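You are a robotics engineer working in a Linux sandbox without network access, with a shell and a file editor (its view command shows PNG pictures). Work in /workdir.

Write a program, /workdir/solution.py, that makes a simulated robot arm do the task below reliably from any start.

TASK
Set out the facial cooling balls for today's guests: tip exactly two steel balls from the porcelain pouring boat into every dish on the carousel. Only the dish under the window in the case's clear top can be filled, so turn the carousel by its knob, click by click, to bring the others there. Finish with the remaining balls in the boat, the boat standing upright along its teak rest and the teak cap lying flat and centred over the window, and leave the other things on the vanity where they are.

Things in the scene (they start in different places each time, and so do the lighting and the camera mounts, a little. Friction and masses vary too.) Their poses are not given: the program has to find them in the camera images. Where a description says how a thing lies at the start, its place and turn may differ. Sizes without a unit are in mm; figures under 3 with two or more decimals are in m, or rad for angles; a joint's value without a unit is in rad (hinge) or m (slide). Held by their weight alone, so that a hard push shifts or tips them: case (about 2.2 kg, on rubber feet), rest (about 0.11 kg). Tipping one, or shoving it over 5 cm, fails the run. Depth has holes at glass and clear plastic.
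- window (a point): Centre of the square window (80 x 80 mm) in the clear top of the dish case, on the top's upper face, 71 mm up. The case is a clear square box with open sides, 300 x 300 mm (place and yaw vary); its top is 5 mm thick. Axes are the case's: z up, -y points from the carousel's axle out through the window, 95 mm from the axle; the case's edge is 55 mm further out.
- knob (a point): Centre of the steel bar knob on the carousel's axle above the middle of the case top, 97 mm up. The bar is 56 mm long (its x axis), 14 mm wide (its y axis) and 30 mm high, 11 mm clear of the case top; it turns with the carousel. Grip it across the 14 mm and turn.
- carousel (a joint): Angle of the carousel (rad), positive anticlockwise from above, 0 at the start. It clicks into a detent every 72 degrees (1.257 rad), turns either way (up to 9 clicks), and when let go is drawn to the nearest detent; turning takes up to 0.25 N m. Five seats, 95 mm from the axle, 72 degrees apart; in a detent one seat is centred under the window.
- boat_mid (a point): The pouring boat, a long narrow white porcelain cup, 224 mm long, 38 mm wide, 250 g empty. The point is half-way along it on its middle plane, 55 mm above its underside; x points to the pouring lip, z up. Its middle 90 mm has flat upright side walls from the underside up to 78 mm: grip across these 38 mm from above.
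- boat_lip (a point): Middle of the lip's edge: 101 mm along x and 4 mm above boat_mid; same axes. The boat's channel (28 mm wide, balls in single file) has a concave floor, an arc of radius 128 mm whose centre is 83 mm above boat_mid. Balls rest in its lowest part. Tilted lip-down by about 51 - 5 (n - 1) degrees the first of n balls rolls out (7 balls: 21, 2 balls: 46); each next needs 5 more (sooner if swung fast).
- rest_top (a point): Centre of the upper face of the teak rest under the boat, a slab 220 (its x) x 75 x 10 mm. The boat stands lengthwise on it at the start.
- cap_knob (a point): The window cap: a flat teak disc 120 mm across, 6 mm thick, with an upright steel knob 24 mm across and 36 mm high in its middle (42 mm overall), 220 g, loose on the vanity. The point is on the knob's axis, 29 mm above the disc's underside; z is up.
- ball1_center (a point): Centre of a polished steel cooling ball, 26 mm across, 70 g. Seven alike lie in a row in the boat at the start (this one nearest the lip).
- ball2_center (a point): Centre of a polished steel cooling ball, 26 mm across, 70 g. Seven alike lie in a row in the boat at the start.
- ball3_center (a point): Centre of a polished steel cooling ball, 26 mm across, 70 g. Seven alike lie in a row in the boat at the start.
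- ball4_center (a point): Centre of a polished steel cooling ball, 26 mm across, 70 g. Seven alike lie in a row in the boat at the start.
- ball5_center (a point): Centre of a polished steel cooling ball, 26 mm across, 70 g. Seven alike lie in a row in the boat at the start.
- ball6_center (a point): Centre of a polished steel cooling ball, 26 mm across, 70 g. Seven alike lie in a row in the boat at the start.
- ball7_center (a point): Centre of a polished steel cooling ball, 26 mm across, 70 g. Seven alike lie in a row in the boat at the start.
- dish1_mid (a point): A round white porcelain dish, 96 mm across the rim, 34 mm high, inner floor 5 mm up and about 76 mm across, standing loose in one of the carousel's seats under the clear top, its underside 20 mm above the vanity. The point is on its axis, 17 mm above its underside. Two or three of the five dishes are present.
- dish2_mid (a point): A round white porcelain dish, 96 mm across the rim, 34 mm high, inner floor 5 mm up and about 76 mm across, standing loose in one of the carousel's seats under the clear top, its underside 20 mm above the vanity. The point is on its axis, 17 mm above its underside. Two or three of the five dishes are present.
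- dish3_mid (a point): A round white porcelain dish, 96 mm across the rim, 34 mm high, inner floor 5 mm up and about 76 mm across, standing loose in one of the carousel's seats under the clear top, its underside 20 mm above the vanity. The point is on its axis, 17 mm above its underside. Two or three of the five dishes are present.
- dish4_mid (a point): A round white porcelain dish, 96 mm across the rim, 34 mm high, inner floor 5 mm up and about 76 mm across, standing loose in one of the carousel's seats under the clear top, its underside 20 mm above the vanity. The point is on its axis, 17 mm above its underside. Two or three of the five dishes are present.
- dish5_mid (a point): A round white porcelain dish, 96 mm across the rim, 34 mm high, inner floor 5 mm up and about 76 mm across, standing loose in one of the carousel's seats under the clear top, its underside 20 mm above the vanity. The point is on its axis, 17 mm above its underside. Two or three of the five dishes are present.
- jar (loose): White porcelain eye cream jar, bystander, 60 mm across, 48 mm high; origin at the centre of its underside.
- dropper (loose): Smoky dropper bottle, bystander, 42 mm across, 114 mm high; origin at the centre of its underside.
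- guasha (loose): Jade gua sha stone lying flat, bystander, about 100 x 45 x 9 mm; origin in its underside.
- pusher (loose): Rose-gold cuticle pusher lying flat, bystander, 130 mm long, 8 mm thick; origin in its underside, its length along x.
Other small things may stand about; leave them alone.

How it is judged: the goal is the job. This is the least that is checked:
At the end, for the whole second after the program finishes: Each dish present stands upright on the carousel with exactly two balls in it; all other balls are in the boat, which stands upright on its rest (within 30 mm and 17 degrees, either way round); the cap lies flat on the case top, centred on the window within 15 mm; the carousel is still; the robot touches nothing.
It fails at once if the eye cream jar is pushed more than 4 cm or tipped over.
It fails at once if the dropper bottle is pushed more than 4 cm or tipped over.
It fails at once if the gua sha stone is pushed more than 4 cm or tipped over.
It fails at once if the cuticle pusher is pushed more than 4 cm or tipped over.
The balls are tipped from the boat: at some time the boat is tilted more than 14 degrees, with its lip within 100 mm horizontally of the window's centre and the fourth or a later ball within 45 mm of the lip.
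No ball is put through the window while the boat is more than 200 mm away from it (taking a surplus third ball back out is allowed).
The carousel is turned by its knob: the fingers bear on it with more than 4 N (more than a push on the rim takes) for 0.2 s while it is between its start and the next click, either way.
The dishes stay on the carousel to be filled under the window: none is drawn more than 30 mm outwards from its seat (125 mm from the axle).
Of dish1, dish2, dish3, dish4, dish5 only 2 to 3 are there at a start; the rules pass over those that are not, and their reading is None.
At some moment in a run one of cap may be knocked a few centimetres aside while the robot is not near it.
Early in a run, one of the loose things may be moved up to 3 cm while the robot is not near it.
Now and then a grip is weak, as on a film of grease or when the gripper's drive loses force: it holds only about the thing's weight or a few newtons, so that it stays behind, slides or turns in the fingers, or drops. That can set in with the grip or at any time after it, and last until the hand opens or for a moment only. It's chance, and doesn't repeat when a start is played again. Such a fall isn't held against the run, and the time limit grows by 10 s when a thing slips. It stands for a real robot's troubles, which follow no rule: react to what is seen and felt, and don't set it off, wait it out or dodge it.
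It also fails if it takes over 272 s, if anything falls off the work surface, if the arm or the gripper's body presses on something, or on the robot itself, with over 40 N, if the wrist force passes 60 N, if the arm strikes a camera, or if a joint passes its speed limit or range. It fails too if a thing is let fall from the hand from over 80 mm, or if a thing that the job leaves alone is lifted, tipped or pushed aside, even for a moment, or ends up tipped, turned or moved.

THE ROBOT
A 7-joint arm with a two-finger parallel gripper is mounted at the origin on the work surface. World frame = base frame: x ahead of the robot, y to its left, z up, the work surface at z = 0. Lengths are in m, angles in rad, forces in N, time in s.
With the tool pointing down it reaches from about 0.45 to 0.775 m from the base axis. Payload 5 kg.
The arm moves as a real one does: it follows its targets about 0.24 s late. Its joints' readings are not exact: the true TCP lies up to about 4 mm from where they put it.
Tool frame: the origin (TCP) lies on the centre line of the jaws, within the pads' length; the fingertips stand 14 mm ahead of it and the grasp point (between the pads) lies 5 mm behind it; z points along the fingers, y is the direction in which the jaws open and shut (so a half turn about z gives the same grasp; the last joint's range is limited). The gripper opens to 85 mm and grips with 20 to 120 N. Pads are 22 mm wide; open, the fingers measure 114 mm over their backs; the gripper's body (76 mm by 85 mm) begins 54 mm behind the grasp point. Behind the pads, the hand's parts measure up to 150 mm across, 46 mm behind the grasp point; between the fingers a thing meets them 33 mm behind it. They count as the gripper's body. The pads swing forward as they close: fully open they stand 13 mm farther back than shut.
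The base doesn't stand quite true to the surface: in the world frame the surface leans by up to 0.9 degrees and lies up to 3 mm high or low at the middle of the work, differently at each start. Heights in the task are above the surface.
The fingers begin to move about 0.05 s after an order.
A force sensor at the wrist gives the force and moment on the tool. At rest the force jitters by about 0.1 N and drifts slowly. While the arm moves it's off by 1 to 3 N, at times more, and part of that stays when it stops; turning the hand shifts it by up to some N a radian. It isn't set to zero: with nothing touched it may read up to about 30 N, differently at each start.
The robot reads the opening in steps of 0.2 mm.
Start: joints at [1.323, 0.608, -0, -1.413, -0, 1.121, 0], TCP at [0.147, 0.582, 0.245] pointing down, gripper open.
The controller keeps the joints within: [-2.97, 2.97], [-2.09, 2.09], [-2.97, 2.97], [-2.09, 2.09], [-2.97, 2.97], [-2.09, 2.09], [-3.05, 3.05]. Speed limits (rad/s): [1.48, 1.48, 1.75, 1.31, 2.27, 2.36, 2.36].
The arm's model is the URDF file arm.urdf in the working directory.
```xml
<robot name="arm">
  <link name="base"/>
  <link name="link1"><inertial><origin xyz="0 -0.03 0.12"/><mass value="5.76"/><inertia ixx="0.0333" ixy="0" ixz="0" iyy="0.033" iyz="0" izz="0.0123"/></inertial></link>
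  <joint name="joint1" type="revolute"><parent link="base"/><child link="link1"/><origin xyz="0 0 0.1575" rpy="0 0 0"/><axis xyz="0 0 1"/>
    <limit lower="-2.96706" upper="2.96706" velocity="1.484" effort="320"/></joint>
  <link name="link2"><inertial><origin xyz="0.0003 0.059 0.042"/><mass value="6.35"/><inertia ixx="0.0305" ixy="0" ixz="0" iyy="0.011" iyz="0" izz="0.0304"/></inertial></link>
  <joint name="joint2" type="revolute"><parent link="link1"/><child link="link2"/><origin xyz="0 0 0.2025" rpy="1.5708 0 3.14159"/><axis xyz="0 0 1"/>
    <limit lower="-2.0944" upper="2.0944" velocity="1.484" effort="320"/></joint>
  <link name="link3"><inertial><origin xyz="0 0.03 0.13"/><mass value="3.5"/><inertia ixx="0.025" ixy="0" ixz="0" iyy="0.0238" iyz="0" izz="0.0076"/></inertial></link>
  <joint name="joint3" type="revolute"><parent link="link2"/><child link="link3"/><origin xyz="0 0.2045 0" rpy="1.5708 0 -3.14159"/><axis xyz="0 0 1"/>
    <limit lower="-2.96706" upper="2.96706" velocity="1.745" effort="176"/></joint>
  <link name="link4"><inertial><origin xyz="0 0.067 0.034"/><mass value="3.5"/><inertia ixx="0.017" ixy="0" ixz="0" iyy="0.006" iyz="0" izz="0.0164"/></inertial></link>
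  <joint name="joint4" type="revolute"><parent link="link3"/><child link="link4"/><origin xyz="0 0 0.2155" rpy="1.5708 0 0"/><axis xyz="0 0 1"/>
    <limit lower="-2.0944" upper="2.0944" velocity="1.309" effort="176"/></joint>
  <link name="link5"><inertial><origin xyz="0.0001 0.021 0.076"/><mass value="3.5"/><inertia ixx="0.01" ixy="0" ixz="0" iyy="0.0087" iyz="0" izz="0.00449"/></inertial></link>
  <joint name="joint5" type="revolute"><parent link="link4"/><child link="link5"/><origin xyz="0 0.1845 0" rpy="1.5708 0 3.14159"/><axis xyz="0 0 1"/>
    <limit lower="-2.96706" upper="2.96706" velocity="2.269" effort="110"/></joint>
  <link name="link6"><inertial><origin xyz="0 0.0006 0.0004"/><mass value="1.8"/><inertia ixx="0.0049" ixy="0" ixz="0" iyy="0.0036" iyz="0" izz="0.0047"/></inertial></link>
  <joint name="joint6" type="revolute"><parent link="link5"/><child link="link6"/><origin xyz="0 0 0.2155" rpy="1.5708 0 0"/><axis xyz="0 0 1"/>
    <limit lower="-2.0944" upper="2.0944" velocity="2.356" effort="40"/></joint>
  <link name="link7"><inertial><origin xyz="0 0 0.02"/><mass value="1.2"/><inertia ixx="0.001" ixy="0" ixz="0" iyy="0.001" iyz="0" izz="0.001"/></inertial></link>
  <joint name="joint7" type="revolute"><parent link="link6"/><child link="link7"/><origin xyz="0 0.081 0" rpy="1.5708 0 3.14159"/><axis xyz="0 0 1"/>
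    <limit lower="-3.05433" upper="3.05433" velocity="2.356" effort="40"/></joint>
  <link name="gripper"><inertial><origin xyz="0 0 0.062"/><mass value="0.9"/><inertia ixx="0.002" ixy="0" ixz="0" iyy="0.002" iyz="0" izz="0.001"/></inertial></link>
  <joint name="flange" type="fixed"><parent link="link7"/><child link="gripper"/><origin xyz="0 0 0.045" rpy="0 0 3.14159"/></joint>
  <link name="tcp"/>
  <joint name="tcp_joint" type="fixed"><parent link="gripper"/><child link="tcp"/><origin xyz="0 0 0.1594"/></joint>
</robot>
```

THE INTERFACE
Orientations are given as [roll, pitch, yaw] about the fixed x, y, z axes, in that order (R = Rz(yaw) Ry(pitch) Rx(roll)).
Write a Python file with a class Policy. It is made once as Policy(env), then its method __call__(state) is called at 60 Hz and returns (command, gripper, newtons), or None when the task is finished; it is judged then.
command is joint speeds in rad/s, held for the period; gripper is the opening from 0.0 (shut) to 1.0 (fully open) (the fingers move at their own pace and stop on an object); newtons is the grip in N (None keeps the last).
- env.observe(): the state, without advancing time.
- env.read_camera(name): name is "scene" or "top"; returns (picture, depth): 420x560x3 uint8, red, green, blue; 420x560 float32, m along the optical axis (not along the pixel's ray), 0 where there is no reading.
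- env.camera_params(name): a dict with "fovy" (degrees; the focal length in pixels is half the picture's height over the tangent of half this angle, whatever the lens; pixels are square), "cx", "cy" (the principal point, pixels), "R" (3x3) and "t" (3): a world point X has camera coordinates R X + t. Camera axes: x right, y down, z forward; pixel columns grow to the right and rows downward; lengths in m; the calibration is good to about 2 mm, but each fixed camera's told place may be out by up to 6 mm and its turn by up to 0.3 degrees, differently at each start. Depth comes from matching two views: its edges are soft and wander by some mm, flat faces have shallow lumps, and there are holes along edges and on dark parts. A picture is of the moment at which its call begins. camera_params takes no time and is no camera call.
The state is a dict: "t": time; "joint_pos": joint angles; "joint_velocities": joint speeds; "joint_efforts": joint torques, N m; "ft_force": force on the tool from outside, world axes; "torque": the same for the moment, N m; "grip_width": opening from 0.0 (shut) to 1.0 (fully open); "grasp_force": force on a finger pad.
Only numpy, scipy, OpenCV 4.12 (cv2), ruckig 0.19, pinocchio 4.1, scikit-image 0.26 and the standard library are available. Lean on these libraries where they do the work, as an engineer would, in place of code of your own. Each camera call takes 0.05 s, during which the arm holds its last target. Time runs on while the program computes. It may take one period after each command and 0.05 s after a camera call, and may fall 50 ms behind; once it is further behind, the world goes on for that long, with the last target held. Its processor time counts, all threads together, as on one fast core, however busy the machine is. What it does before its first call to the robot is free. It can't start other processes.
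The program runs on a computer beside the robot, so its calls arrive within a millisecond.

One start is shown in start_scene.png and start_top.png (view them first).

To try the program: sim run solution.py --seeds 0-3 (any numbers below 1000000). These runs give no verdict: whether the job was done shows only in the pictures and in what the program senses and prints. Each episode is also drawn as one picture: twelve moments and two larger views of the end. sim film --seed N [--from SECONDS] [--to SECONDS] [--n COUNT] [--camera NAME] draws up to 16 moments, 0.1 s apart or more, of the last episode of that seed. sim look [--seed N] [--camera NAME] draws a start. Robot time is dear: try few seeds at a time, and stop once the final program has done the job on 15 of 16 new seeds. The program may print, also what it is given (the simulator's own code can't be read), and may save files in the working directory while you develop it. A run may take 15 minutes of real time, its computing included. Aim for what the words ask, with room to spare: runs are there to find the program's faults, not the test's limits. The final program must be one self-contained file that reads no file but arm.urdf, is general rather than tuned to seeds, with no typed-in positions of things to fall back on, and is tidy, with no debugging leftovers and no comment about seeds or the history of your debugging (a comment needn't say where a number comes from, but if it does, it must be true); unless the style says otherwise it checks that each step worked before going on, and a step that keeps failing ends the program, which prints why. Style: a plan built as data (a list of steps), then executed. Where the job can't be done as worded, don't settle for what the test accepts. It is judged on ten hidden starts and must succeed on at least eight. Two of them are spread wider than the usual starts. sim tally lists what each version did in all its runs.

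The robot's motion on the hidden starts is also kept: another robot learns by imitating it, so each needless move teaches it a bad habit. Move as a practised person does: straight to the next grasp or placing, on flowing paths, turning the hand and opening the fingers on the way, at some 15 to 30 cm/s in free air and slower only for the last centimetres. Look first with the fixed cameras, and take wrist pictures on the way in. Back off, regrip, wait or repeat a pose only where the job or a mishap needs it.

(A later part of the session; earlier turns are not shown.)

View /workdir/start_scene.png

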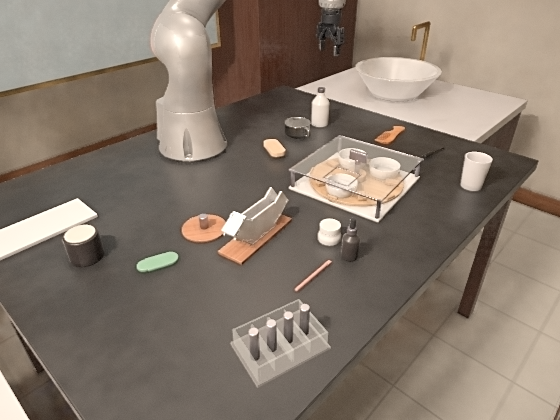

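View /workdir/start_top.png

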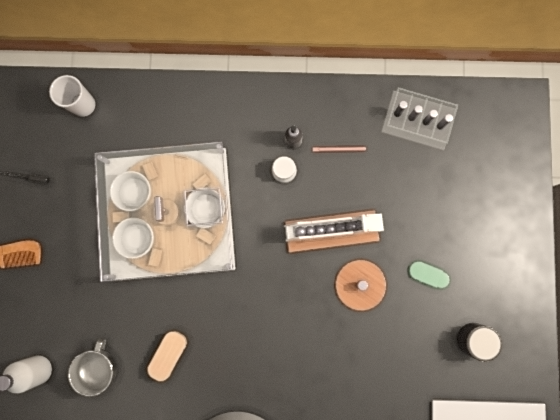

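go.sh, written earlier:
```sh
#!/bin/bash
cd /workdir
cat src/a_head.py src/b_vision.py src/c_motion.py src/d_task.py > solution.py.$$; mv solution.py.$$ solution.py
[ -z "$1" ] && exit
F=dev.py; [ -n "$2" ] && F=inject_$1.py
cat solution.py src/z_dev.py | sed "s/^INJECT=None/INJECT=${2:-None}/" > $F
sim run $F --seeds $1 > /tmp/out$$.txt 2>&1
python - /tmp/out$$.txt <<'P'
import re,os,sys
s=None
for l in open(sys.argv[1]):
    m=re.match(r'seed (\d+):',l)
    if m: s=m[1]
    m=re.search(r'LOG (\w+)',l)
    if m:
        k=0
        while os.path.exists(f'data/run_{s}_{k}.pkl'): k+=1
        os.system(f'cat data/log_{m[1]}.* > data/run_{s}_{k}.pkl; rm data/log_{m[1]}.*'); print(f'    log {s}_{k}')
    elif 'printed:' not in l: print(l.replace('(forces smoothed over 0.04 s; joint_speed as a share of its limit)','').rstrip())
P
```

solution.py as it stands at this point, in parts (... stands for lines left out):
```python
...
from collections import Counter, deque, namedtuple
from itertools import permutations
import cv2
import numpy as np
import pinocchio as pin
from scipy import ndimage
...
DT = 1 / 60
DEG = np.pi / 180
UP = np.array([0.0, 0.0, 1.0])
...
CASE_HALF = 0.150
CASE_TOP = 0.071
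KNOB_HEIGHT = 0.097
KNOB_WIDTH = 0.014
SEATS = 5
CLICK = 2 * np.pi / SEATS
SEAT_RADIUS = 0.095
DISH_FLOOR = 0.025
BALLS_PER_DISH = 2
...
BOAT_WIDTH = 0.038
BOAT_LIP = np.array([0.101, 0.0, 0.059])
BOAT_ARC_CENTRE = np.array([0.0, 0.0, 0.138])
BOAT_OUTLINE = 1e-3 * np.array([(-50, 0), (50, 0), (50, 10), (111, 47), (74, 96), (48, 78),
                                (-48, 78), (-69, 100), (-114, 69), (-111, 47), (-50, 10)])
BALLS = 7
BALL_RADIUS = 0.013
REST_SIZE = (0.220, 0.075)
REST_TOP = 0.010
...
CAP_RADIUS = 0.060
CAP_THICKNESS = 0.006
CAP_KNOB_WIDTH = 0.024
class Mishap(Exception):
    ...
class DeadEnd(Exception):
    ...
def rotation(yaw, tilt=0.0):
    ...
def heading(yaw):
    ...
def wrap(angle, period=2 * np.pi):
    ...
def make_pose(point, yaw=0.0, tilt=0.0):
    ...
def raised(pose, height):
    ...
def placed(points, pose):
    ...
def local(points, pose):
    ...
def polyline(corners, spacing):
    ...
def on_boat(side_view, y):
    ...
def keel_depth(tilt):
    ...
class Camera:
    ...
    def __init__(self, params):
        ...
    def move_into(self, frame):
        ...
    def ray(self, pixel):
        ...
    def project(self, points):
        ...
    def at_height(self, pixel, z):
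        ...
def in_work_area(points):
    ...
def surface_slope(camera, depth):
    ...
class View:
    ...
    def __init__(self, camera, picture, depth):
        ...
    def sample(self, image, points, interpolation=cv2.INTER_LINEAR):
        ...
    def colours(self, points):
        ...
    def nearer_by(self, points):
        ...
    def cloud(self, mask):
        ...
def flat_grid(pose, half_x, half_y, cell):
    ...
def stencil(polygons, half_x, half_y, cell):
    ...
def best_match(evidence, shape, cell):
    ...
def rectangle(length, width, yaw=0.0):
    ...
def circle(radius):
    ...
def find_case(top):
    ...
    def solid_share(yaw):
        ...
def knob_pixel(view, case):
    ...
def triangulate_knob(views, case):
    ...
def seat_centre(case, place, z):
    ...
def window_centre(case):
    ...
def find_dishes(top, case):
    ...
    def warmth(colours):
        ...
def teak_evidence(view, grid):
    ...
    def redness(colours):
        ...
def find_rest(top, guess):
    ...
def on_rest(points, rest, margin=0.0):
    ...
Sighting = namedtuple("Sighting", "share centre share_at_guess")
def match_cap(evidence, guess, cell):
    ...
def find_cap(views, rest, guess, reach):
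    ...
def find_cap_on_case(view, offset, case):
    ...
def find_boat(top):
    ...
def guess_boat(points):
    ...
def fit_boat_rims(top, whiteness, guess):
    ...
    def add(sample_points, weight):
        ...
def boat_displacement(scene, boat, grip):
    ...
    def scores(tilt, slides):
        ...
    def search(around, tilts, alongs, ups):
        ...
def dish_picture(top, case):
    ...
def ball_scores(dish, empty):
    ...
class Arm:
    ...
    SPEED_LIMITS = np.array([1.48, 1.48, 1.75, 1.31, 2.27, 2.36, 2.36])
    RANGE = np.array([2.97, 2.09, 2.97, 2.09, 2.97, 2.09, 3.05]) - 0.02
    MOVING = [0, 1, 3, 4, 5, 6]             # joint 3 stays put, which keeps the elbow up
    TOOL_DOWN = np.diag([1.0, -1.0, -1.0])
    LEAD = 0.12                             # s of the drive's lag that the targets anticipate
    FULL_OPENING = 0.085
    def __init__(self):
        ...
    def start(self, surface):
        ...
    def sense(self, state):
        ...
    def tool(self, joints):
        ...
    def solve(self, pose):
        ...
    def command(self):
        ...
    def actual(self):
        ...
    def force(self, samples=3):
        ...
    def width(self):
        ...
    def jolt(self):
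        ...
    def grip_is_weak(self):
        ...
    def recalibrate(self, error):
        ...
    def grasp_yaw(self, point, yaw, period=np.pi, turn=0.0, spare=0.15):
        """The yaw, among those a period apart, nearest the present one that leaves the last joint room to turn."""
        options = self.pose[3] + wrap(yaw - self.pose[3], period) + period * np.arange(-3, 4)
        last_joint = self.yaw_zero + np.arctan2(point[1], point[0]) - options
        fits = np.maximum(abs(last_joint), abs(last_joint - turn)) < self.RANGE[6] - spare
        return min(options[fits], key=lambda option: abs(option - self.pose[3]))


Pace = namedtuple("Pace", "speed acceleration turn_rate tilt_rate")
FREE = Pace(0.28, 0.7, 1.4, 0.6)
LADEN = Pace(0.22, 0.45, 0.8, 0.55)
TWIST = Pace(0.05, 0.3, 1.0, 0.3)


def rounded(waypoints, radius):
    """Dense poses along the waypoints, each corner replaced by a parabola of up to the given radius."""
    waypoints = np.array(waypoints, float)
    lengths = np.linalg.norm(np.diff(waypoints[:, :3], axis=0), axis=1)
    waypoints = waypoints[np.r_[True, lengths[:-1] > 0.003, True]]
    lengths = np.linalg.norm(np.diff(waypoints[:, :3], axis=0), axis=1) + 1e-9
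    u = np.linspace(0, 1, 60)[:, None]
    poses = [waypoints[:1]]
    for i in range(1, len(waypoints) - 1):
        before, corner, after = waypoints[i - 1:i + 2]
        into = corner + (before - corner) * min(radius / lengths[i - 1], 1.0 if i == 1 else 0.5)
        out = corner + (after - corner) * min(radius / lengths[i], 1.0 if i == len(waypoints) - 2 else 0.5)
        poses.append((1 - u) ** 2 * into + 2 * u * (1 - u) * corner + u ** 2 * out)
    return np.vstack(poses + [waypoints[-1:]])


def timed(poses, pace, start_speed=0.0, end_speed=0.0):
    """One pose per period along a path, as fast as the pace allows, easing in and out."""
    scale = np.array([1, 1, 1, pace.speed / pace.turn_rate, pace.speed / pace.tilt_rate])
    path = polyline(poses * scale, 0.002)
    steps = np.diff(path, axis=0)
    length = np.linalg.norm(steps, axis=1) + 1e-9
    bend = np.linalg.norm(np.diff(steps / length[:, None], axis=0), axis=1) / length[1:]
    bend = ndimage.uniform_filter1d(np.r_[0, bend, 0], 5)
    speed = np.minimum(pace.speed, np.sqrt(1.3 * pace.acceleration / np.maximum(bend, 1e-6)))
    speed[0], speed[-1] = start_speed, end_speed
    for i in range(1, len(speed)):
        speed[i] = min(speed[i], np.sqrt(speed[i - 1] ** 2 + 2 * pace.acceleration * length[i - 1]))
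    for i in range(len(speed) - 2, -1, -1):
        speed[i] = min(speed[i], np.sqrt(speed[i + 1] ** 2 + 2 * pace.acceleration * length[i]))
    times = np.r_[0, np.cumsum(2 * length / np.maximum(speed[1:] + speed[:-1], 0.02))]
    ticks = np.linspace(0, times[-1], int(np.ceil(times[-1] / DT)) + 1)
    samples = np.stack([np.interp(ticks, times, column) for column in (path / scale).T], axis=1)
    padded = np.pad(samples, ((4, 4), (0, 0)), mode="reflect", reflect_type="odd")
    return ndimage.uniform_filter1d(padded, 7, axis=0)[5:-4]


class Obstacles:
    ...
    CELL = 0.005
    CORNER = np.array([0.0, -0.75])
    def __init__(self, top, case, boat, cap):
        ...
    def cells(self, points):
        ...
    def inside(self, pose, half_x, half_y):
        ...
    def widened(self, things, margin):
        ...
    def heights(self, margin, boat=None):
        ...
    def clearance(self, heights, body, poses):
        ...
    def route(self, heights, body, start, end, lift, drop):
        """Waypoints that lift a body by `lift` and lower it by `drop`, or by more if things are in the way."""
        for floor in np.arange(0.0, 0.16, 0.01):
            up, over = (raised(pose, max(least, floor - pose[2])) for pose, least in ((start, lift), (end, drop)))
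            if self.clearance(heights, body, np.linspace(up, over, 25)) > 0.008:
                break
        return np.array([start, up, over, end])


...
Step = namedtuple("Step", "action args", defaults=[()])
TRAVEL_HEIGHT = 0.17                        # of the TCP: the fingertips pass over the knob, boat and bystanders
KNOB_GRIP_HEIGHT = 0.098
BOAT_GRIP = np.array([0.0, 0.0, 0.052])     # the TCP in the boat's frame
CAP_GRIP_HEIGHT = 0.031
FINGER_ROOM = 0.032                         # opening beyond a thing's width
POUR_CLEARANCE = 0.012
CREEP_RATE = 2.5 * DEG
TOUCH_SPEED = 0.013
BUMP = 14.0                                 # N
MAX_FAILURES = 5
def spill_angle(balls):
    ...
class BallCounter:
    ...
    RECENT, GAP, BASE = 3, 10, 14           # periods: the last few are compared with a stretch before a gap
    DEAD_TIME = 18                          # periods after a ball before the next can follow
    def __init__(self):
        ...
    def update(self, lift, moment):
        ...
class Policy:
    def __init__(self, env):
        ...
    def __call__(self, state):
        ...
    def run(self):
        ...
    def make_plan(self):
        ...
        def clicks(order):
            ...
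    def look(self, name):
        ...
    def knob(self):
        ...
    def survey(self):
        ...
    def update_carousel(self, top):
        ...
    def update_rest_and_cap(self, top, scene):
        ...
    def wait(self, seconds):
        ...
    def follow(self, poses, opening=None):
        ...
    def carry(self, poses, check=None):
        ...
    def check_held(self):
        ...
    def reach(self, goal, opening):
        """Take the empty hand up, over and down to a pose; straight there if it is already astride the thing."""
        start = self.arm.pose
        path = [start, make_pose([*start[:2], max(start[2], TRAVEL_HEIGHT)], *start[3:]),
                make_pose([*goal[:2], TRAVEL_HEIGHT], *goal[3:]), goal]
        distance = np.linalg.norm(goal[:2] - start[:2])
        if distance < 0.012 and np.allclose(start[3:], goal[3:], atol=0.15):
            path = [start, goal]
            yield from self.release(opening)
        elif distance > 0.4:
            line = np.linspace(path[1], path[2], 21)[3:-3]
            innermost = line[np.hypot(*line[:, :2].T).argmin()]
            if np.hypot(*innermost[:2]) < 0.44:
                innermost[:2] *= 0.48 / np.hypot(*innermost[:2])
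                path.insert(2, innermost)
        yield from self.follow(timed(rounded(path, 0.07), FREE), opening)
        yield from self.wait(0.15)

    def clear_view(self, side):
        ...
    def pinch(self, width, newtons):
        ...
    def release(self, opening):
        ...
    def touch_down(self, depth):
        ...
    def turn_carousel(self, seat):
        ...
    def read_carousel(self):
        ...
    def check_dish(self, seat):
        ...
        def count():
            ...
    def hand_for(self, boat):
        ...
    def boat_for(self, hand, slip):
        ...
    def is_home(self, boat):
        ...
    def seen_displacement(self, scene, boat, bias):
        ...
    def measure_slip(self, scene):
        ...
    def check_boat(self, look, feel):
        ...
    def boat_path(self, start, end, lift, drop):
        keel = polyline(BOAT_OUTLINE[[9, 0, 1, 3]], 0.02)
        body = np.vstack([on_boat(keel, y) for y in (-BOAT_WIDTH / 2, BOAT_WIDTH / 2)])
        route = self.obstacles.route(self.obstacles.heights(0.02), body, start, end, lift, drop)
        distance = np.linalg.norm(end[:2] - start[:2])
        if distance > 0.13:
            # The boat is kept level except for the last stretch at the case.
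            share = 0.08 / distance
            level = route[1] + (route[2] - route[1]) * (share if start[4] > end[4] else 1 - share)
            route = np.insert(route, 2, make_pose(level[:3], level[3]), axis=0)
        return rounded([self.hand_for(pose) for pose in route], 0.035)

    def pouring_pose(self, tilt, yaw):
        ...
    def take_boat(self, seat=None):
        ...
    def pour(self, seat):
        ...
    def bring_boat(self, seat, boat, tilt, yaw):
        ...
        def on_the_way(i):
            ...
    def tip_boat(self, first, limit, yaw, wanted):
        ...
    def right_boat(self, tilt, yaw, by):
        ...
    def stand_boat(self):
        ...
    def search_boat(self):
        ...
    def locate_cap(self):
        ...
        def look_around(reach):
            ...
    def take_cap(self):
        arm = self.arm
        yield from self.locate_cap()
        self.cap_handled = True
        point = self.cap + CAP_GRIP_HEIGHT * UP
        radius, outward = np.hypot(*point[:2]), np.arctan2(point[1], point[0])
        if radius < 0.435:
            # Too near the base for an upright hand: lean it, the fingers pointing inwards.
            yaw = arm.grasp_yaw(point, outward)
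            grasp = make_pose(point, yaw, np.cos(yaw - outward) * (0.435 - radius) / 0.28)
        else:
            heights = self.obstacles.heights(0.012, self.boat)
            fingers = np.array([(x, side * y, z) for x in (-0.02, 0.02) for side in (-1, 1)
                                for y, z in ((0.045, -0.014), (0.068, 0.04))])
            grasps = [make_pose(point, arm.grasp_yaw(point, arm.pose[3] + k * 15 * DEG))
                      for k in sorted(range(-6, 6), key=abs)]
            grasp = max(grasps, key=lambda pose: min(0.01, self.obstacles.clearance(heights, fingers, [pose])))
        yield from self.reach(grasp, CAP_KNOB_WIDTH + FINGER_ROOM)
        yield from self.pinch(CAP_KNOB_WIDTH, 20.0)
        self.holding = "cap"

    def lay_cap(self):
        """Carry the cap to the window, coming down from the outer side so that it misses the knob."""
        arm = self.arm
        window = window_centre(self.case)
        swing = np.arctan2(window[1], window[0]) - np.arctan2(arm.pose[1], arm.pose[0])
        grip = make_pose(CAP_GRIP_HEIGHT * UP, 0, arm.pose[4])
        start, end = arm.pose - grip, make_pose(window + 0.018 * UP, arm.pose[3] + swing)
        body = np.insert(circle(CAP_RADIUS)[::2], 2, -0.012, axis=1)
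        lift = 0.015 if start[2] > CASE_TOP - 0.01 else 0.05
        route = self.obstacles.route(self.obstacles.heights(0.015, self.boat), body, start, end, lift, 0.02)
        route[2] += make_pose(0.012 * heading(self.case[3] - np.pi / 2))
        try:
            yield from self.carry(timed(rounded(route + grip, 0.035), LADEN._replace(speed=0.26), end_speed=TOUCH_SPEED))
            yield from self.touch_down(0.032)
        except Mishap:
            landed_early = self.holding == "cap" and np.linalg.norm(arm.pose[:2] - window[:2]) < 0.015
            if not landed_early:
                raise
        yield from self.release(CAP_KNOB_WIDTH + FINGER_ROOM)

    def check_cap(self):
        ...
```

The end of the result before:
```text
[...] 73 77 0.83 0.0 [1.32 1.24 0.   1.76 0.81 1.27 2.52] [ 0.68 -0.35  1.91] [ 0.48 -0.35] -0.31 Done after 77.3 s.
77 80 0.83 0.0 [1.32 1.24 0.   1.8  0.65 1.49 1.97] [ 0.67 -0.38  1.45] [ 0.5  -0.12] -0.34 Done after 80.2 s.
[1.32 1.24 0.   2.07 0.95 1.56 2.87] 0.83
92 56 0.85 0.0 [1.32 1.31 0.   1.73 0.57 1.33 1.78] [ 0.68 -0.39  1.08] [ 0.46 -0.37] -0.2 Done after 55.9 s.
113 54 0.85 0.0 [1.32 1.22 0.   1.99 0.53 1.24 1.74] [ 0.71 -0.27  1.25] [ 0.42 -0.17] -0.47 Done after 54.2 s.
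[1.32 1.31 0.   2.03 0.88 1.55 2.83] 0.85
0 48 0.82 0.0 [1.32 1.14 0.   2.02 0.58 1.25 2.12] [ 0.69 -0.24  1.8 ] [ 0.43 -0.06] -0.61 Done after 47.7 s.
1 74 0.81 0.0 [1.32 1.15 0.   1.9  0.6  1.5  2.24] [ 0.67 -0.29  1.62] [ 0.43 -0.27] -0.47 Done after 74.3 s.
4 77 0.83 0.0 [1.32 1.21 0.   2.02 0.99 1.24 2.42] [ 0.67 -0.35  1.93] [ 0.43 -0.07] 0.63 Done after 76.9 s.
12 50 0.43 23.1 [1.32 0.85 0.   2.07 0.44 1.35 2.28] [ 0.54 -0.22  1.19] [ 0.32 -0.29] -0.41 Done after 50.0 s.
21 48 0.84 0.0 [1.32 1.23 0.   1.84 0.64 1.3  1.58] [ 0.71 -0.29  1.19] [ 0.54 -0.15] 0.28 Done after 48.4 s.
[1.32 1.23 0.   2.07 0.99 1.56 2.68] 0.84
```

```bash
cd /workdir; python - <<'E'
exec(open('/tmp/ed.py').read())
m=Ed('c_motion.py')
m.rep("    speed = np.minimum(pace.speed, np.sqrt(","    stretched = np.interp(np.hypot(*path[:, :2].T), (0.66, 0.78), (1.0, 0.55))     # spares the elbow\n    speed = np.minimum(pace.speed * stretched, np.sqrt(")
m.rep("def rounded(",'''def round_base(start, end):
    """Waypoints from start to end, bowed outwards if the straight line comes too near the arm's base."""
    line = np.linspace(start, end, 21)
    radii = np.hypot(*line[:, :2].T)
    least, i = min(INNER_REACH, radii[0], radii[-1]), radii.argmin()
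    if radii[i] > least - 0.003:
        return [start, end]
    line[i, :2] *= (2 * least - radii[i]) / radii[i]
    return [start, line[i], end]


def rounded(''')
m.rep("Pace = namedtuple","INNER_REACH = 0.44          # least distance of an upright hand from the base axis\n\nPace = namedtuple")
m.between("            if self.clearance(heights, body, np.linspace","\n        return np.array([start, up","""            across = round_base(up, over)
            if self.clearance(heights, body, polyline(across, 0.015)) > 0.008:
                break""")
m.rep("np.array([start, up, over, end])","np.array([start, *across, end])")
d=Ed('d_task.py')
d.between("        path = [start, make_pose([*start[:2]","        yield from self.follow(timed(rounded(path, 0.07)",'''        if np.linalg.norm(goal[:2] - start[:2]) < 0.012 and np.allclose(start[3:], goal[3:], atol=0.15):
            path = [start, goal]
            yield from self.release(opening)
        else:
            up, over = (raised(pose, max(0.0, TRAVEL_HEIGHT - pose[2])) for pose in (start, goal))
            path = [start, *round_base(up, over), goal]
''')
d.rep("route[2] += make_pose(0.012","route[-2] += make_pose(0.012")
d.rep("if distance > 0.13:","if distance > 0.13 and len(route) == 4:")
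d.rep("if radius < 0.435:","if radius < INNER_REACH - 0.005:"); d.rep("(0.435 - radius)","(INNER_REACH - radius)")
E
./go.sh; for k in 0 1 2 3; do python /tmp/dry.py $((k*30)) $((k*30+30)) 2>&1 | tail -20 & done; wait; awk 'length>120{print FILENAME": "FNR": "length}' solution.py; sed -n '/^# -* the job/,$p' solution.py
```

```text
37 88 0.85 0.0 [1.32 1.4  0.   1.79 0.51 1.59 2.82] [ 0.71 -0.38  1.26] [ 0.47 -0.3 ] -0.57 Done after 88.4 s.
40 51 0.83 0.0 [1.32 1.18 0.   1.95 0.73 1.21 2.3 ] [ 0.69 -0.27  1.41] [ 0.45 -0.13] 0.59 Done after 51.0 s.
44 56 0.84 0.0 [1.32 1.25 0.   1.86 0.65 1.27 2.68] [ 0.68 -0.36  1.41] [ 0.47 -0.17] -0.12 Done after 55.8 s.
50 56 0.83 0.0 [1.32 1.16 0.   1.88 0.67 1.24 2.27] [ 0.63 -0.38  1.63] [ 0.39 -0.29] 0.06 Done after 56.1 s.
[1.32 1.4  0.   2.01 0.99 1.64 2.88] 0.85
61 69 0.81 0.0 [1.32 1.13 0.   1.85 0.73 1.41 2.07] [ 0.71 -0.14  1.27] [ 0.47 -0.15] 0.23 Done after 69.4 s.
[1.32 1.24 0.   2.01 0.95 1.56 2.87] 0.81
113 55 0.84 0.0 [1.32 1.22 0.   1.99 0.53 1.24 1.74] [ 0.71 -0.27  1.25] [ 0.42 -0.17] -0.47 Done after 55.2 s.
[1.32 1.31 0.   2.01 0.88 1.55 2.83] 0.84
0 48 0.81 0.0 [1.32 1.14 0.   2.02 0.58 1.25 2.12] [ 0.69 -0.24  1.8 ] [ 0.43 -0.06] -0.61 Done after 48.2 s.
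21 50 0.82 0.0 [1.32 1.23 0.   1.95 0.64 1.3  1.58] [ 0.71 -0.29  1.19] [ 0.54 -0.15] 0.28 Done after 49.9 s.
[1.32 1.23 0.   2.02 0.99 1.56 2.68] 0.82
solution.py: 1260: 124
solution.py: 1272: 124
solution.py: 1307: 121
# ---------------------------------------------------------------------------------- the job

Step = namedtuple("Step", "action args", defaults=[()])

TRAVEL_HEIGHT = 0.17                        # of the TCP: the fingertips pass over the knob, boat and bystanders
KNOB_GRIP_HEIGHT = 0.098
BOAT_GRIP = np.array([0.0, 0.0, 0.052])     # the TCP in the boat's frame
CAP_GRIP_HEIGHT = 0.031
FINGER_ROOM = 0.032                         # opening beyond a thing's width
POUR_CLEARANCE = 0.012
CREEP_RATE = 2.5 * DEG
TOUCH_SPEED = 0.013
BUMP = 14.0                                 # N
MAX_FAILURES = 5


def spill_angle(balls):
    """Tilt at which the first of so many balls rolls out."""
    return (51 - 5 * (balls - 1)) * DEG


class BallCounter:
    """Counts balls leaving the lip: the moment dips as one rolls over the edge, then its weight is gone."""

    RECENT, GAP, BASE = 3, 10, 14           # periods: the last few are compared with a stretch before a gap
    DEAD_TIME = 18                          # periods after a ball before the next can follow

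    def __init__(self):
        self.lift, self.moment = [], []
        self.count = 0
        self.since = 0

    def update(self, lift, moment):
        self.lift.append(lift)
        self.moment.append(moment)
        n = len(self.lift)
        start = max(self.since, n - self.GAP - self.BASE)
        end = n - self.GAP
        if n < max(self.GAP + self.BASE, self.since + self.DEAD_TIME):
            return
        step = np.mean(self.lift[-self.RECENT:]) - np.mean(self.lift[start:end])
        trend = np.median(np.subtract(self.moment[8:], self.moment[:-8])) / 8
        level = np.array(self.moment[start:]) - trend * np.arange(n - start)
        level -= np.median(level[:end - start])
        dip = -np.convolve(level[-10:], np.ones(4) / 4, mode="valid").min()
        ringing = self.count > 0 and n < self.since + 2 * self.DEAD_TIME
        if step + 8 * min(dip, 0.025 if ringing else 0.05) > 0.72:
            self.count += 1
            self.since = n


class Policy:
    def __init__(self, env):
        self.env = env
        self.arm = Arm()
        self.cameras = {name: Camera(env.camera_params(name)) for name in ("top", "scene")}
        self.at_window = 0          # seat under the window; None while unknown
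        self.holding = None         # "boat", "cap" or None
        self.slip = None            # how the boat has moved in the fingers, if it has
        self.boat_bias = np.zeros(3)    # the slip that the scene camera shows when there is none
        self.calibrated = False     # whether the axle's place has been felt
        self.cap_handled = False
        self.capped = False
        self.empty_dishes = {}      # seat: picture of its dish before the first pour
        self.unchecked = None       # seat that has been poured into but not yet looked at
        self.felt_clearly = False   # whether the last pour went without a slip
        self.extra_tilt = Counter()
        self.routine = self.run()

    def __call__(self, state):
        self.arm.sense(state)
        finished = next(self.routine, True)
        return None if finished else self.arm.command()

    def run(self):
        """Execute the plan, one period per yield."""
        failures = Counter()
        try:
            self.survey()
            plan = self.make_plan()
            while plan:
                step = plan.pop(0)
                try:
                    yield from step.action(*step.args)
                    failures[step] = 0
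                except Mishap as mishap:
                    print(f"{self.arm.state['t']:.1f} s, {step.action.__name__}: {mishap}.")
                    failures[step] += 1
                    if failures[step] >= MAX_FAILURES:
                        raise DeadEnd(f"{step.action.__name__} keeps failing") from mishap
                    plan = []
                plan = plan or self.make_plan()
            print(f"Done after {self.arm.state['t']:.1f} s.")
        except DeadEnd as reason:
            print(f"Stopping: {reason}.")

    def make_plan(self):
        """The steps that remain; after a mishap, first those that put the scene in a known state."""
        if self.holding == "boat":
            return [Step(self.stand_boat)]
        if self.holding == "cap":
            return [Step(self.lay_cap)]
        if self.boat is None:
            return [Step(self.search_boat)]
        if not self.is_home(self.boat):
            return [Step(self.take_boat), Step(self.stand_boat)]
        if self.at_window is None:
            return [Step(self.read_carousel)]
        if self.unchecked is not None:
            return [Step(self.check_dish, (self.unchecked,))]
        if max(self.dishes.values()) > BALLS_PER_DISH:
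            raise DeadEnd("a dish got too many balls")

        def clicks(order):
            return sum(abs(wrap(b - a, SEATS)) for a, b in zip((self.at_window, *order), order))

        order = min(permutations(s for s, balls in self.dishes.items() if balls < BALLS_PER_DISH), key=clicks)
        plan = []
        for before, seat in zip((self.at_window, *order), order):
            if seat != before:
                plan.append(Step(self.turn_carousel, (seat,)))
            plan += [Step(self.take_boat, (seat,)), Step(self.pour, (seat,)), Step(self.stand_boat),
                     Step(self.check_dish, (seat,))]
        if not self.capped:
            plan += [Step(self.take_cap), Step(self.lay_cap), Step(self.check_cap)]
        return plan

    # ------------------------------------------------------------------------------ looking

    def look(self, name):
        return View(self.cameras[name], *self.env.read_camera(name))

    @property
    def knob(self):
        return self.case[:3] + KNOB_HEIGHT * UP

    def survey(self):
        """Find the vanity's plane and everything on it while the arm is out of the way."""
        shots = {name: self.env.read_camera(name) for name in self.cameras}
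        slope = np.mean([surface_slope(self.cameras[name], shots[name][1]) for name in shots], axis=0)
        lean, middle = pin.exp3(np.array([slope[1], -slope[0], 0])), np.array([0.55, 0, 0])
        surface = pin.SE3(lean, middle - lean @ middle)
        for camera in self.cameras.values():
            camera.move_into(surface)
        top, scene = (View(self.cameras[name], *shots[name]) for name in ("top", "scene"))

        self.case = find_case(top)
        self.dishes = {int(seat): 0 for seat in np.nonzero(find_dishes(top, self.case) > 0)[0]}
        if not 2 <= len(self.dishes) <= 3:
            raise DeadEnd(f"{len(self.dishes)} dishes are in view")
        self.boat = find_boat(top)
        if self.boat is None:
            raise DeadEnd("the boat is not in view")
        share, self.rest = find_rest(top, self.boat)
        cap = find_cap([(top, 0)], self.rest, middle, 0.5)
        if share < 0.1 or cap.share < 0.5:
            raise DeadEnd("the rest or the cap is not in view")
        self.cap = find_cap([(top, 0)], self.rest, cap.centre, 0.015).centre
        self.obstacles = Obstacles(top, self.case, self.boat, self.cap)

        # Places are kept as the top camera sees them; the scene camera and the arm get offsets.
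        self.scene_offset = scene.camera.at_height(knob_pixel(scene, self.case), KNOB_HEIGHT) - self.knob
        self.scene_offset_at_cap = self.scene_offset
        surface.translation += triangulate_knob([top, scene], self.case) - self.knob
        self.arm.start(surface)

    def update_carousel(self, top):
        """Tell from the pattern of dishes which seat is under the window."""
        seen = find_dishes(top, self.case)
        pattern = np.array([1 if seat in self.dishes else -1 for seat in range(SEATS)])
        agreement = np.array([seen @ np.roll(pattern, -seat) for seat in range(SEATS)])
        best = np.nonzero(agreement == agreement.max())[0]
        if self.at_window not in best:
            self.at_window = int(best[0]) if len(best) == 1 else None

    def update_rest_and_cap(self, top, scene):
        """Both are in full view while the boat is over the case."""
        share, rest = find_rest(top, self.rest)
        if share > 0.7:
            self.rest = rest
        cap = find_cap([(top, 0)], self.rest, self.cap, 0.09)
        if cap.share > 0.7:
            self.cap = cap.centre
            from_side = find_cap([(scene, 0)], self.rest, self.cap + self.scene_offset, 0.02)
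            if from_side.share > 0.7:
                self.scene_offset_at_cap = from_side.centre - self.cap

    # ------------------------------------------------------------------------------ moving

    def wait(self, seconds):
        for _ in range(round(seconds / DT)):
            yield

    def follow(self, poses, opening=None):
        """Run through poses, setting the fingers on the way."""
        for i, pose in enumerate(poses):
            self.arm.pose = pose
            if opening is not None and i >= 0.35 * len(poses):
                self.arm.opening = opening
            yield

    def carry(self, poses, check=None):
        """Run through poses with a thing in hand; stop if it is lost, bumps, or `check(i)` raises a Mishap."""
        arm = self.arm
        for i, pose in enumerate(poses):
            arm.pose = pose
            yield
            if i > 20 and np.linalg.norm(arm.force(1) - self.empty_hand) > BUMP:
                arm.pose = arm.actual()
                self.slip = np.zeros(3) if self.slip is None else self.slip
                raise Mishap(f"the {self.holding} bumped into something")
            try:
                self.check_held()
                if check is not None:
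                    check(i)
            except Mishap:
                speed = np.linalg.norm(pose[:3] - poses[max(i - 1, 0)][:3]) / DT
                ahead = i + np.cumsum(np.linspace(1, 0, 2 + int(speed / 0.7 / DT)))
                yield from self.follow(np.transpose([np.interp(ahead, range(len(poses)), c) for c in poses.T]))
                raise

    def check_held(self):
        if self.arm.width < self.held_width - 0.006:
            thing, self.holding = self.holding, None
            if thing == "boat":
                self.boat = None
            raise Mishap(f"the {thing} slipped out of the fingers")

    def reach(self, goal, opening):
        """Take the empty hand up, over and down to a pose; straight there if it is already astride the thing."""
        start = self.arm.pose
        if np.linalg.norm(goal[:2] - start[:2]) < 0.012 and np.allclose(start[3:], goal[3:], atol=0.15):
            path = [start, goal]
            yield from self.release(opening)
        else:
            up, over = (raised(pose, max(0.0, TRAVEL_HEIGHT - pose[2])) for pose in (start, goal))
            path = [start, *round_base(up, over), goal]
        yield from self.follow(timed(rounded(path, 0.07), FREE), opening)
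        yield from self.wait(0.15)

    def clear_view(self, side):
        """Move the empty hand out of the top camera's way: side 1 is beyond the case, -1 beyond the rest."""
        point = (self.case if side > 0 else self.rest)[:3]
        bearing = np.arctan2(point[1], point[0]) + side * 0.25
        turn = bearing - np.arctan2(self.arm.pose[1], self.arm.pose[0])
        goal = make_pose(0.58 * heading(bearing) + TRAVEL_HEIGHT * UP, self.arm.pose[3] + turn)
        yield from self.reach(goal, BOAT_WIDTH + FINGER_ROOM)

    def pinch(self, width, newtons):
        """Close on a thing. If one finger meets it early, move over rather than push it; returns that move."""
        arm = self.arm
        jaw = heading(arm.pose[3] + np.pi / 2)
        self.empty_hand = arm.force(4)
        slow_from = width + (0.010 if self.calibrated else 0.024)
        move = np.zeros(3)
        arm.newtons = 20.0
        while arm.width > width + 0.002 and arm.opening > width - 0.012:
            push = (arm.force(2) - self.empty_hand) @ jaw
            if abs(push) > 1.5:
                move = np.sign(push) * (arm.width - width) / 2 * jaw
                start, opening = arm.pose, arm.width
                for u in np.linspace(0, 1, 15)[1:]:
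                    arm.pose = start + make_pose(move) * min(1.0, 1.5 * u)
                    arm.opening = opening + (width - opening) * u * u
                    yield
                break
            arm.opening -= (0.12 if arm.opening > slow_from else 0.035) * DT
            yield
        arm.opening, arm.newtons = 0.0, newtons
        yield from self.wait(0.25)
        self.held_width = arm.width
        missed = abs(arm.width - width) > 0.005
        if missed or arm.grip_is_weak:
            yield from self.release(width + FINGER_ROOM)
            raise Mishap("the fingers did not close on it" if missed else "the grip is weak")
        return move

    def release(self, opening):
        self.arm.opening = opening
        self.holding = None
        for _ in range(40):
            yield
            if self.arm.width > opening - 0.012:
                break

    def touch_down(self, depth):
        """Lower the held thing until it bears on something."""
        arm = self.arm
        bearing = min(arm.force(6)[2] + 2.5, self.empty_hand[2] + 3.0)
        for _ in range(round(depth / TOUCH_SPEED / DT)):
            arm.pose = raised(arm.pose, -TOUCH_SPEED * DT)
            yield
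            self.check_held()
            if arm.force(1)[2] > bearing:
                arm.pose = make_pose([*arm.pose[:2], arm.actual()[2]], *arm.pose[3:])
                yield from self.wait(0.1)
                return

    # ------------------------------------------------------------------------------ the carousel

    def turn_carousel(self, seat):
        """Turn the knob until `seat` is under the window, giving way to sideways loads."""
        arm = self.arm
        turn = -wrap(seat - self.at_window, SEATS) * CLICK
        yaw = arm.grasp_yaw(self.knob, self.case[3] - self.at_window * CLICK, turn=turn)
< truncated lines 321-370 >
...     balls = count()
        if balls not in (None, felt):
            yield from self.wait(0.5)
            balls = count()
        self.dishes[seat] = felt if balls is None else balls
        self.unchecked = None
        if self.felt_clearly and self.dishes[seat] == felt < BALLS_PER_DISH:
            self.extra_tilt[seat] += 2 * DEG
        if self.dishes[seat] != BALLS_PER_DISH:
            raise Mishap(f"the dish holds {self.dishes[seat]} instead of {BALLS_PER_DISH} balls")

    # ------------------------------------------------------------------------------ the boat

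    def hand_for(self, boat):
        """TCP pose that holds the boat in the given pose."""
        along, up, turned = np.zeros(3) if self.slip is None else self.slip
        tilt = boat[4] - turned
        point = placed(BOAT_GRIP, boat) - rotation(boat[3], tilt) @ [along, 0, up]
        return make_pose(point, boat[3] + self.half_turns * np.pi, tilt * (-1) ** self.half_turns)

    def boat_for(self, hand, slip):
        """Pose of the boat for a TCP pose and a slip in the fingers."""
        along, up, turned = np.zeros(3) if slip is None else slip
        yaw, tilt = hand[3] - self.half_turns * np.pi, hand[4] * (-1) ** self.half_turns
        point = hand[:3] + rotation(yaw, tilt) @ [along, 0, up] - rotation(yaw, tilt + turned) @ BOAT_GRIP
        return make_pose(point, yaw, tilt + turned)

    def is_home(self, boat):
        return (np.linalg.norm(boat[:2] - self.rest[:2]) < 0.02 and boat[2] < REST_TOP + 0.006
                and abs(wrap(boat[3] - self.rest[3], np.pi)) < 9 * DEG and abs(boat[4]) < 6 * DEG)

    def seen_displacement(self, scene, boat, bias):
        """How the boat lies from the given pose, or None if it is not there."""
        match, displacement = boat_displacement(scene, boat + make_pose(self.scene_offset), BOAT_GRIP)
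        return displacement - bias if match > 0.56 else None

    def measure_slip(self, scene):
        """Look at the boat in the fingers; sets self.slip if it has moved there."""
        slip = self.seen_displacement(scene, self.boat_for(self.arm.actual(), None), self.boat_bias)
        if slip is not None and (self.slip is not None or slip[1] < -0.008 or abs(slip[2]) > 5.5 * DEG):
            self.slip = slip

    def check_boat(self, look, feel):
        """Raise a Mishap if the grip is weak, or the boat is seen or felt to move in the fingers."""
        if look:
            self.measure_slip(self.look("scene"))
        if self.slip is None and (self.arm.grip_is_weak or (feel and self.arm.jolt > 3.5)):
            self.slip = np.zeros(3)
        if self.slip is not None:
            raise Mishap("the boat is slipping in the fingers")

    def boat_path(self, start, end, lift, drop):
        keel = polyline(BOAT_OUTLINE[[9, 0, 1, 3]], 0.02)
        body = np.vstack([on_boat(keel, y) for y in (-BOAT_WIDTH / 2, BOAT_WIDTH / 2)])
        route = self.obstacles.route(self.obstacles.heights(0.02), body, start, end, lift, drop)
        distance = np.linalg.norm(end[:2] - start[:2])
        if distance > 0.13 and len(route) == 4:
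            # The boat is kept level except for the last stretch at the case.
            share = 0.08 / distance
            level = route[1] + (route[2] - route[1]) * (share if start[4] > end[4] else 1 - share)
            route = np.insert(route, 2, make_pose(level[:3], level[3]), axis=0)
        return rounded([self.hand_for(pose) for pose in route], 0.035)

    def pouring_pose(self, tilt, yaw):
        """Boat pose with the lip just short of the window's centre and the keel clear of the case top."""
        point = window_centre(self.case) - 0.014 * heading(yaw) - rotation(yaw, tilt) @ BOAT_LIP
        return make_pose([*point[:2], CASE_TOP + POUR_CLEARANCE + keel_depth(tilt)], yaw, tilt)

    def take_boat(self, seat=None):
        """Grip the boat; if it is to fill `seat`, first see that this one is under the window."""
        arm = self.arm
        at_home = self.is_home(self.boat)
        if at_home and np.linalg.norm(arm.pose[:2] - self.boat[:2]) > 0.25:
            seen = find_boat(self.look("top"))
            if seen is not None and np.linalg.norm(seen[:2] - self.boat[:2]) < 0.04:
                self.boat = seen
        yaw = arm.grasp_yaw(window_centre(self.case), self.boat[3], spare=0.9)
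        self.half_turns = round((yaw - self.boat[3]) / np.pi)
        self.slip = None
        yield from self.reach(self.hand_for(self.boat), BOAT_WIDTH + FINGER_ROOM)
        if seat is not None:
            top = self.look("top")
            self.update_carousel(top)
            if self.at_window != seat:
                raise Mishap("the dish is not under the window")
            self.empty_dishes.setdefault(seat, dish_picture(top, self.case))
        if at_home:
            bias = self.seen_displacement(self.look("scene"), self.boat, 0)
            self.boat_bias = self.boat_bias if bias is None else np.clip(bias, -0.012, 0.012) * [1, 1, 0]
        move = yield from self.pinch(BOAT_WIDTH, 80.0)
        if not self.calibrated:
            arm.recalibrate(move)
        self.holding = "boat"

    def pour(self, seat):
        """Bring the boat to the window, tip it slowly until the dish's balls are felt to leave, and right it."""
        boat = self.boat_for(self.arm.pose, None)
        yaw = boat[3] + wrap(self.case[3] + np.pi / 2 - boat[3])
        yaw += np.clip(0.5 * (boat[3] - yaw), -20 * DEG, 20 * DEG)
        wanted, left = BALLS_PER_DISH - self.dishes[seat], BALLS - sum(self.dishes.values())
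        first = spill_angle(left) - 5.5 * DEG
        limit = spill_angle(left - wanted + 1) + 2 * DEG + self.extra_tilt[seat]

        self.felt_clearly = False
        yield from self.bring_boat(seat, boat, first, yaw)
        tilt, balls = yield from self.tip_boat(first, limit, yaw, wanted)
        self.dishes[seat] += balls
        yield from self.right_boat(tilt, yaw, (10 if self.slip is None else 16) * DEG)
        scene = self.look("scene")
        self.measure_slip(scene)
        self.felt_clearly = self.slip is None
        self.update_rest_and_cap(self.look("top"), scene)

    def bring_boat(self, seat, boat, tilt, yaw):
        """Carry the boat to the pouring pose, watching that it stays put in the fingers."""
        arrival = min(tilt - 4 * DEG, 20 * DEG)
        tipping = [self.hand_for(self.pouring_pose(angle, yaw)) for angle in np.linspace(arrival, tilt, 10)[1:]]
        poses = timed(np.vstack([self.boat_path(boat, self.pouring_pose(arrival, yaw), 0.05, 0.0), tipping]), LADEN)
        lifted = np.argmax(poses[:, 2] > poses[0, 2] + 0.04)

        def on_the_way(i):
            if np.linalg.norm(poses[i, :2] - poses[-1, :2]) < 0.07:
                self.unchecked = seat
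            self.check_boat(look=i == lifted, feel=i > lifted)

        yield from self.carry(poses, on_the_way)
        self.check_boat(look=True, feel=True)

    def tip_boat(self, first, limit, yaw, wanted):
        """Creep on until enough balls have left, the limit is reached or the boat slips; returns (tilt, balls)."""
        arm = self.arm
        counter = BallCounter()
        axis = -heading(yaw + np.pi / 2)
        for i, tilt in enumerate(np.pad(np.arange(first, limit, CREEP_RATE * DT), (0, 36), mode="edge")):
            arm.pose = self.hand_for(self.pouring_pose(tilt, yaw))
            yield
            if arm.grip_is_weak or (i > 10 and arm.jolt > 1.7):
                self.slip = np.zeros(3)
                break
            counter.update(arm.force(1)[2], arm.moment @ axis)
            if counter.count == wanted:
                break
        return tilt, counter.count

    def right_boat(self, tilt, yaw, by):
        """Tip back quickly about the centre of the floor's arc, which holds the next ball without throwing it."""
        pivot = placed(BOAT_ARC_CENTRE, self.pouring_pose(tilt, yaw))
        for u in np.linspace(0, 1, round(0.4 / DT * np.sqrt(by / (10 * DEG))) + 1)[1:]:
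            eased = 1 - (1 - u) ** 3 * (1 + 3 * u)
            angle = tilt - by * eased
            point = pivot + 0.025 * by * eased * UP - rotation(yaw, angle) @ BOAT_ARC_CENTRE
            self.arm.pose = self.hand_for(make_pose(point, yaw, angle))
            yield

    def stand_boat(self):
        """Put the boat back on its rest, with more care if it has moved in the fingers."""
        arm = self.arm
        self.check_held()
        if self.slip is not None:
            yield from self.wait(0.15)
            self.measure_slip(self.look("scene"))
        boat = self.boat_for(arm.pose, self.slip)
        home = make_pose(self.rest[:3], boat[3] + wrap(self.rest[3] - boat[3], np.pi))
        lift = max(0.0, REST_TOP + 0.05 + keel_depth(boat[4]) - boat[2])
        if self.slip is None:
            poses = timed(self.boat_path(boat, raised(home, 0.011), lift, 0.04), LADEN, end_speed=TOUCH_SPEED)
            near = np.argmax(np.linalg.norm(poses[:, :3] - poses[-1, :3], axis=1) < 0.05)
            yield from self.carry(poses, lambda i: self.check_boat(look=i == near, feel=i > 20))
            yield from self.touch_down(0.02)
        elif self.is_home(boat):
            home = make_pose([*boat[:2], REST_TOP], boat[3])
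        else:
            if np.linalg.norm(boat[:2] - home[:2]) > 0.05:
                lift += 0.015 * (boat[2] > CASE_TOP - 0.01)
                yield from self.carry(timed(self.boat_path(boat, raised(home, 0.025), lift, 0.025), LADEN))
                yield from self.wait(0.15)
                self.measure_slip(self.look("scene"))
            yield from self.carry(timed(np.array([arm.pose, self.hand_for(raised(home, 0.012))]), LADEN))
            yield from self.touch_down(0.022)
        self.boat = home
        yield from self.release(BOAT_WIDTH + FINGER_ROOM)
        off = self.seen_displacement(self.look("scene"), home, self.boat_bias)
        if off is None and self.slip is None:
            return
        if off is None or abs(off[0]) > 0.015 or abs(off[2]) > 7 * DEG:
            self.boat = None
            raise Mishap("the boat does not stand where it was put")

    def search_boat(self):
        """Find the boat after it has been dropped."""
        yield from self.clear_view(1)
        yield from self.wait(0.3)
        top = self.look("top")
        boat = find_boat(top)
        if boat is None:
            raise Mishap("no upright boat is in view")
        share, rest = find_rest(top, self.rest)
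        self.rest = rest if share > 0.3 else self.rest
        boat[2] = REST_TOP if on_rest(boat[:3], self.rest) else 0.0
        off = self.seen_displacement(self.look("scene"), boat, self.boat_bias)
        if off is not None and abs(off[2]) > 4 * DEG:
            tilt = off[2]
            grip = placed(BOAT_GRIP, boat) - rotation(boat[3], tilt) @ BOAT_GRIP
            boat = make_pose([*grip[:2], boat[2] + keel_depth(tilt)], boat[3], tilt)
        self.boat = boat

    # ------------------------------------------------------------------------------ the cap

    def locate_cap(self):
        """Bring self.cap up to date: it may have been knocked aside, dropped, or laid off centre."""
        def look_around(reach):
            top, scene = self.look("top"), self.look("scene")
            views = [(top, 0), (scene, self.scene_offset_at_cap)]
            return find_cap_on_case(scene, self.scene_offset, self.case), views, find_cap(views, self.rest, self.cap, reach)

        on_case, _, near = look_around(0.09)
        if on_case.share > 0.6:
            self.cap = on_case.centre
        elif near.share > 0.75:
            self.cap = near.centre
        elif self.cap_handled or near.share - near.share_at_guess > 0.1 or near.share_at_guess < -0.03:
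            yield from self.clear_view(1)
            on_case, views, far = look_around(0.3)
            if max(on_case.share, far.share) < 0.5:
                raise Mishap("the cap is not in view")
            self.cap = on_case.centre if on_case.share > far.share else find_cap(views, self.rest, far.centre, 0.015).centre

    def take_cap(self):
        arm = self.arm
        yield from self.locate_cap()
        self.cap_handled = True
        point = self.cap + CAP_GRIP_HEIGHT * UP
        radius, outward = np.hypot(*point[:2]), np.arctan2(point[1], point[0])
        if radius < INNER_REACH - 0.005:
            # Too near the base for an upright hand: lean it, the fingers pointing inwards.
            yaw = arm.grasp_yaw(point, outward)
            grasp = make_pose(point, yaw, np.cos(yaw - outward) * (INNER_REACH - radius) / 0.28)
        else:
            heights = self.obstacles.heights(0.012, self.boat)
            fingers = np.array([(x, side * y, z) for x in (-0.02, 0.02) for side in (-1, 1)
                                for y, z in ((0.045, -0.014), (0.068, 0.04))])
            grasps = [make_pose(point, arm.grasp_yaw(point, arm.pose[3] + k * 15 * DEG))
                      for k in sorted(range(-6, 6), key=abs)]
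            grasp = max(grasps, key=lambda pose: min(0.01, self.obstacles.clearance(heights, fingers, [pose])))
        yield from self.reach(grasp, CAP_KNOB_WIDTH + FINGER_ROOM)
        yield from self.pinch(CAP_KNOB_WIDTH, 20.0)
        self.holding = "cap"

    def lay_cap(self):
        """Carry the cap to the window, coming down from the outer side so that it misses the knob."""
        arm = self.arm
        window = window_centre(self.case)
        swing = np.arctan2(window[1], window[0]) - np.arctan2(arm.pose[1], arm.pose[0])
        grip = make_pose(CAP_GRIP_HEIGHT * UP, 0, arm.pose[4])
        start, end = arm.pose - grip, make_pose(window + 0.018 * UP, arm.pose[3] + swing)
        body = np.insert(circle(CAP_RADIUS)[::2], 2, -0.012, axis=1)
        lift = 0.015 if start[2] > CASE_TOP - 0.01 else 0.05
        route = self.obstacles.route(self.obstacles.heights(0.015, self.boat), body, start, end, lift, 0.02)
        route[-2] += make_pose(0.012 * heading(self.case[3] - np.pi / 2))
        try:
            yield from self.carry(timed(rounded(route + grip, 0.035), LADEN._replace(speed=0.26), end_speed=TOUCH_SPEED))
            yield from self.touch_down(0.032)
        except Mishap:
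            landed_early = self.holding == "cap" and np.linalg.norm(arm.pose[:2] - window[:2]) < 0.015
            if not landed_early:
                raise
        yield from self.release(CAP_KNOB_WIDTH + FINGER_ROOM)

    def check_cap(self):
        """Lift the hand away and see that the cap is centred on the window."""
        arm = self.arm
        yield from self.follow(timed(np.array([arm.pose, raised(arm.pose, 0.08)]), FREE))
        yield from self.wait(0.1)
        cap = find_cap_on_case(self.look("scene"), self.scene_offset, self.case)
        miss = np.linalg.norm(cap.centre - window_centre(self.case))
        if cap.share < 0.6 or miss > 0.011:
            raise Mishap("the cap does not lie centred on the window")
        self.capped = True
```

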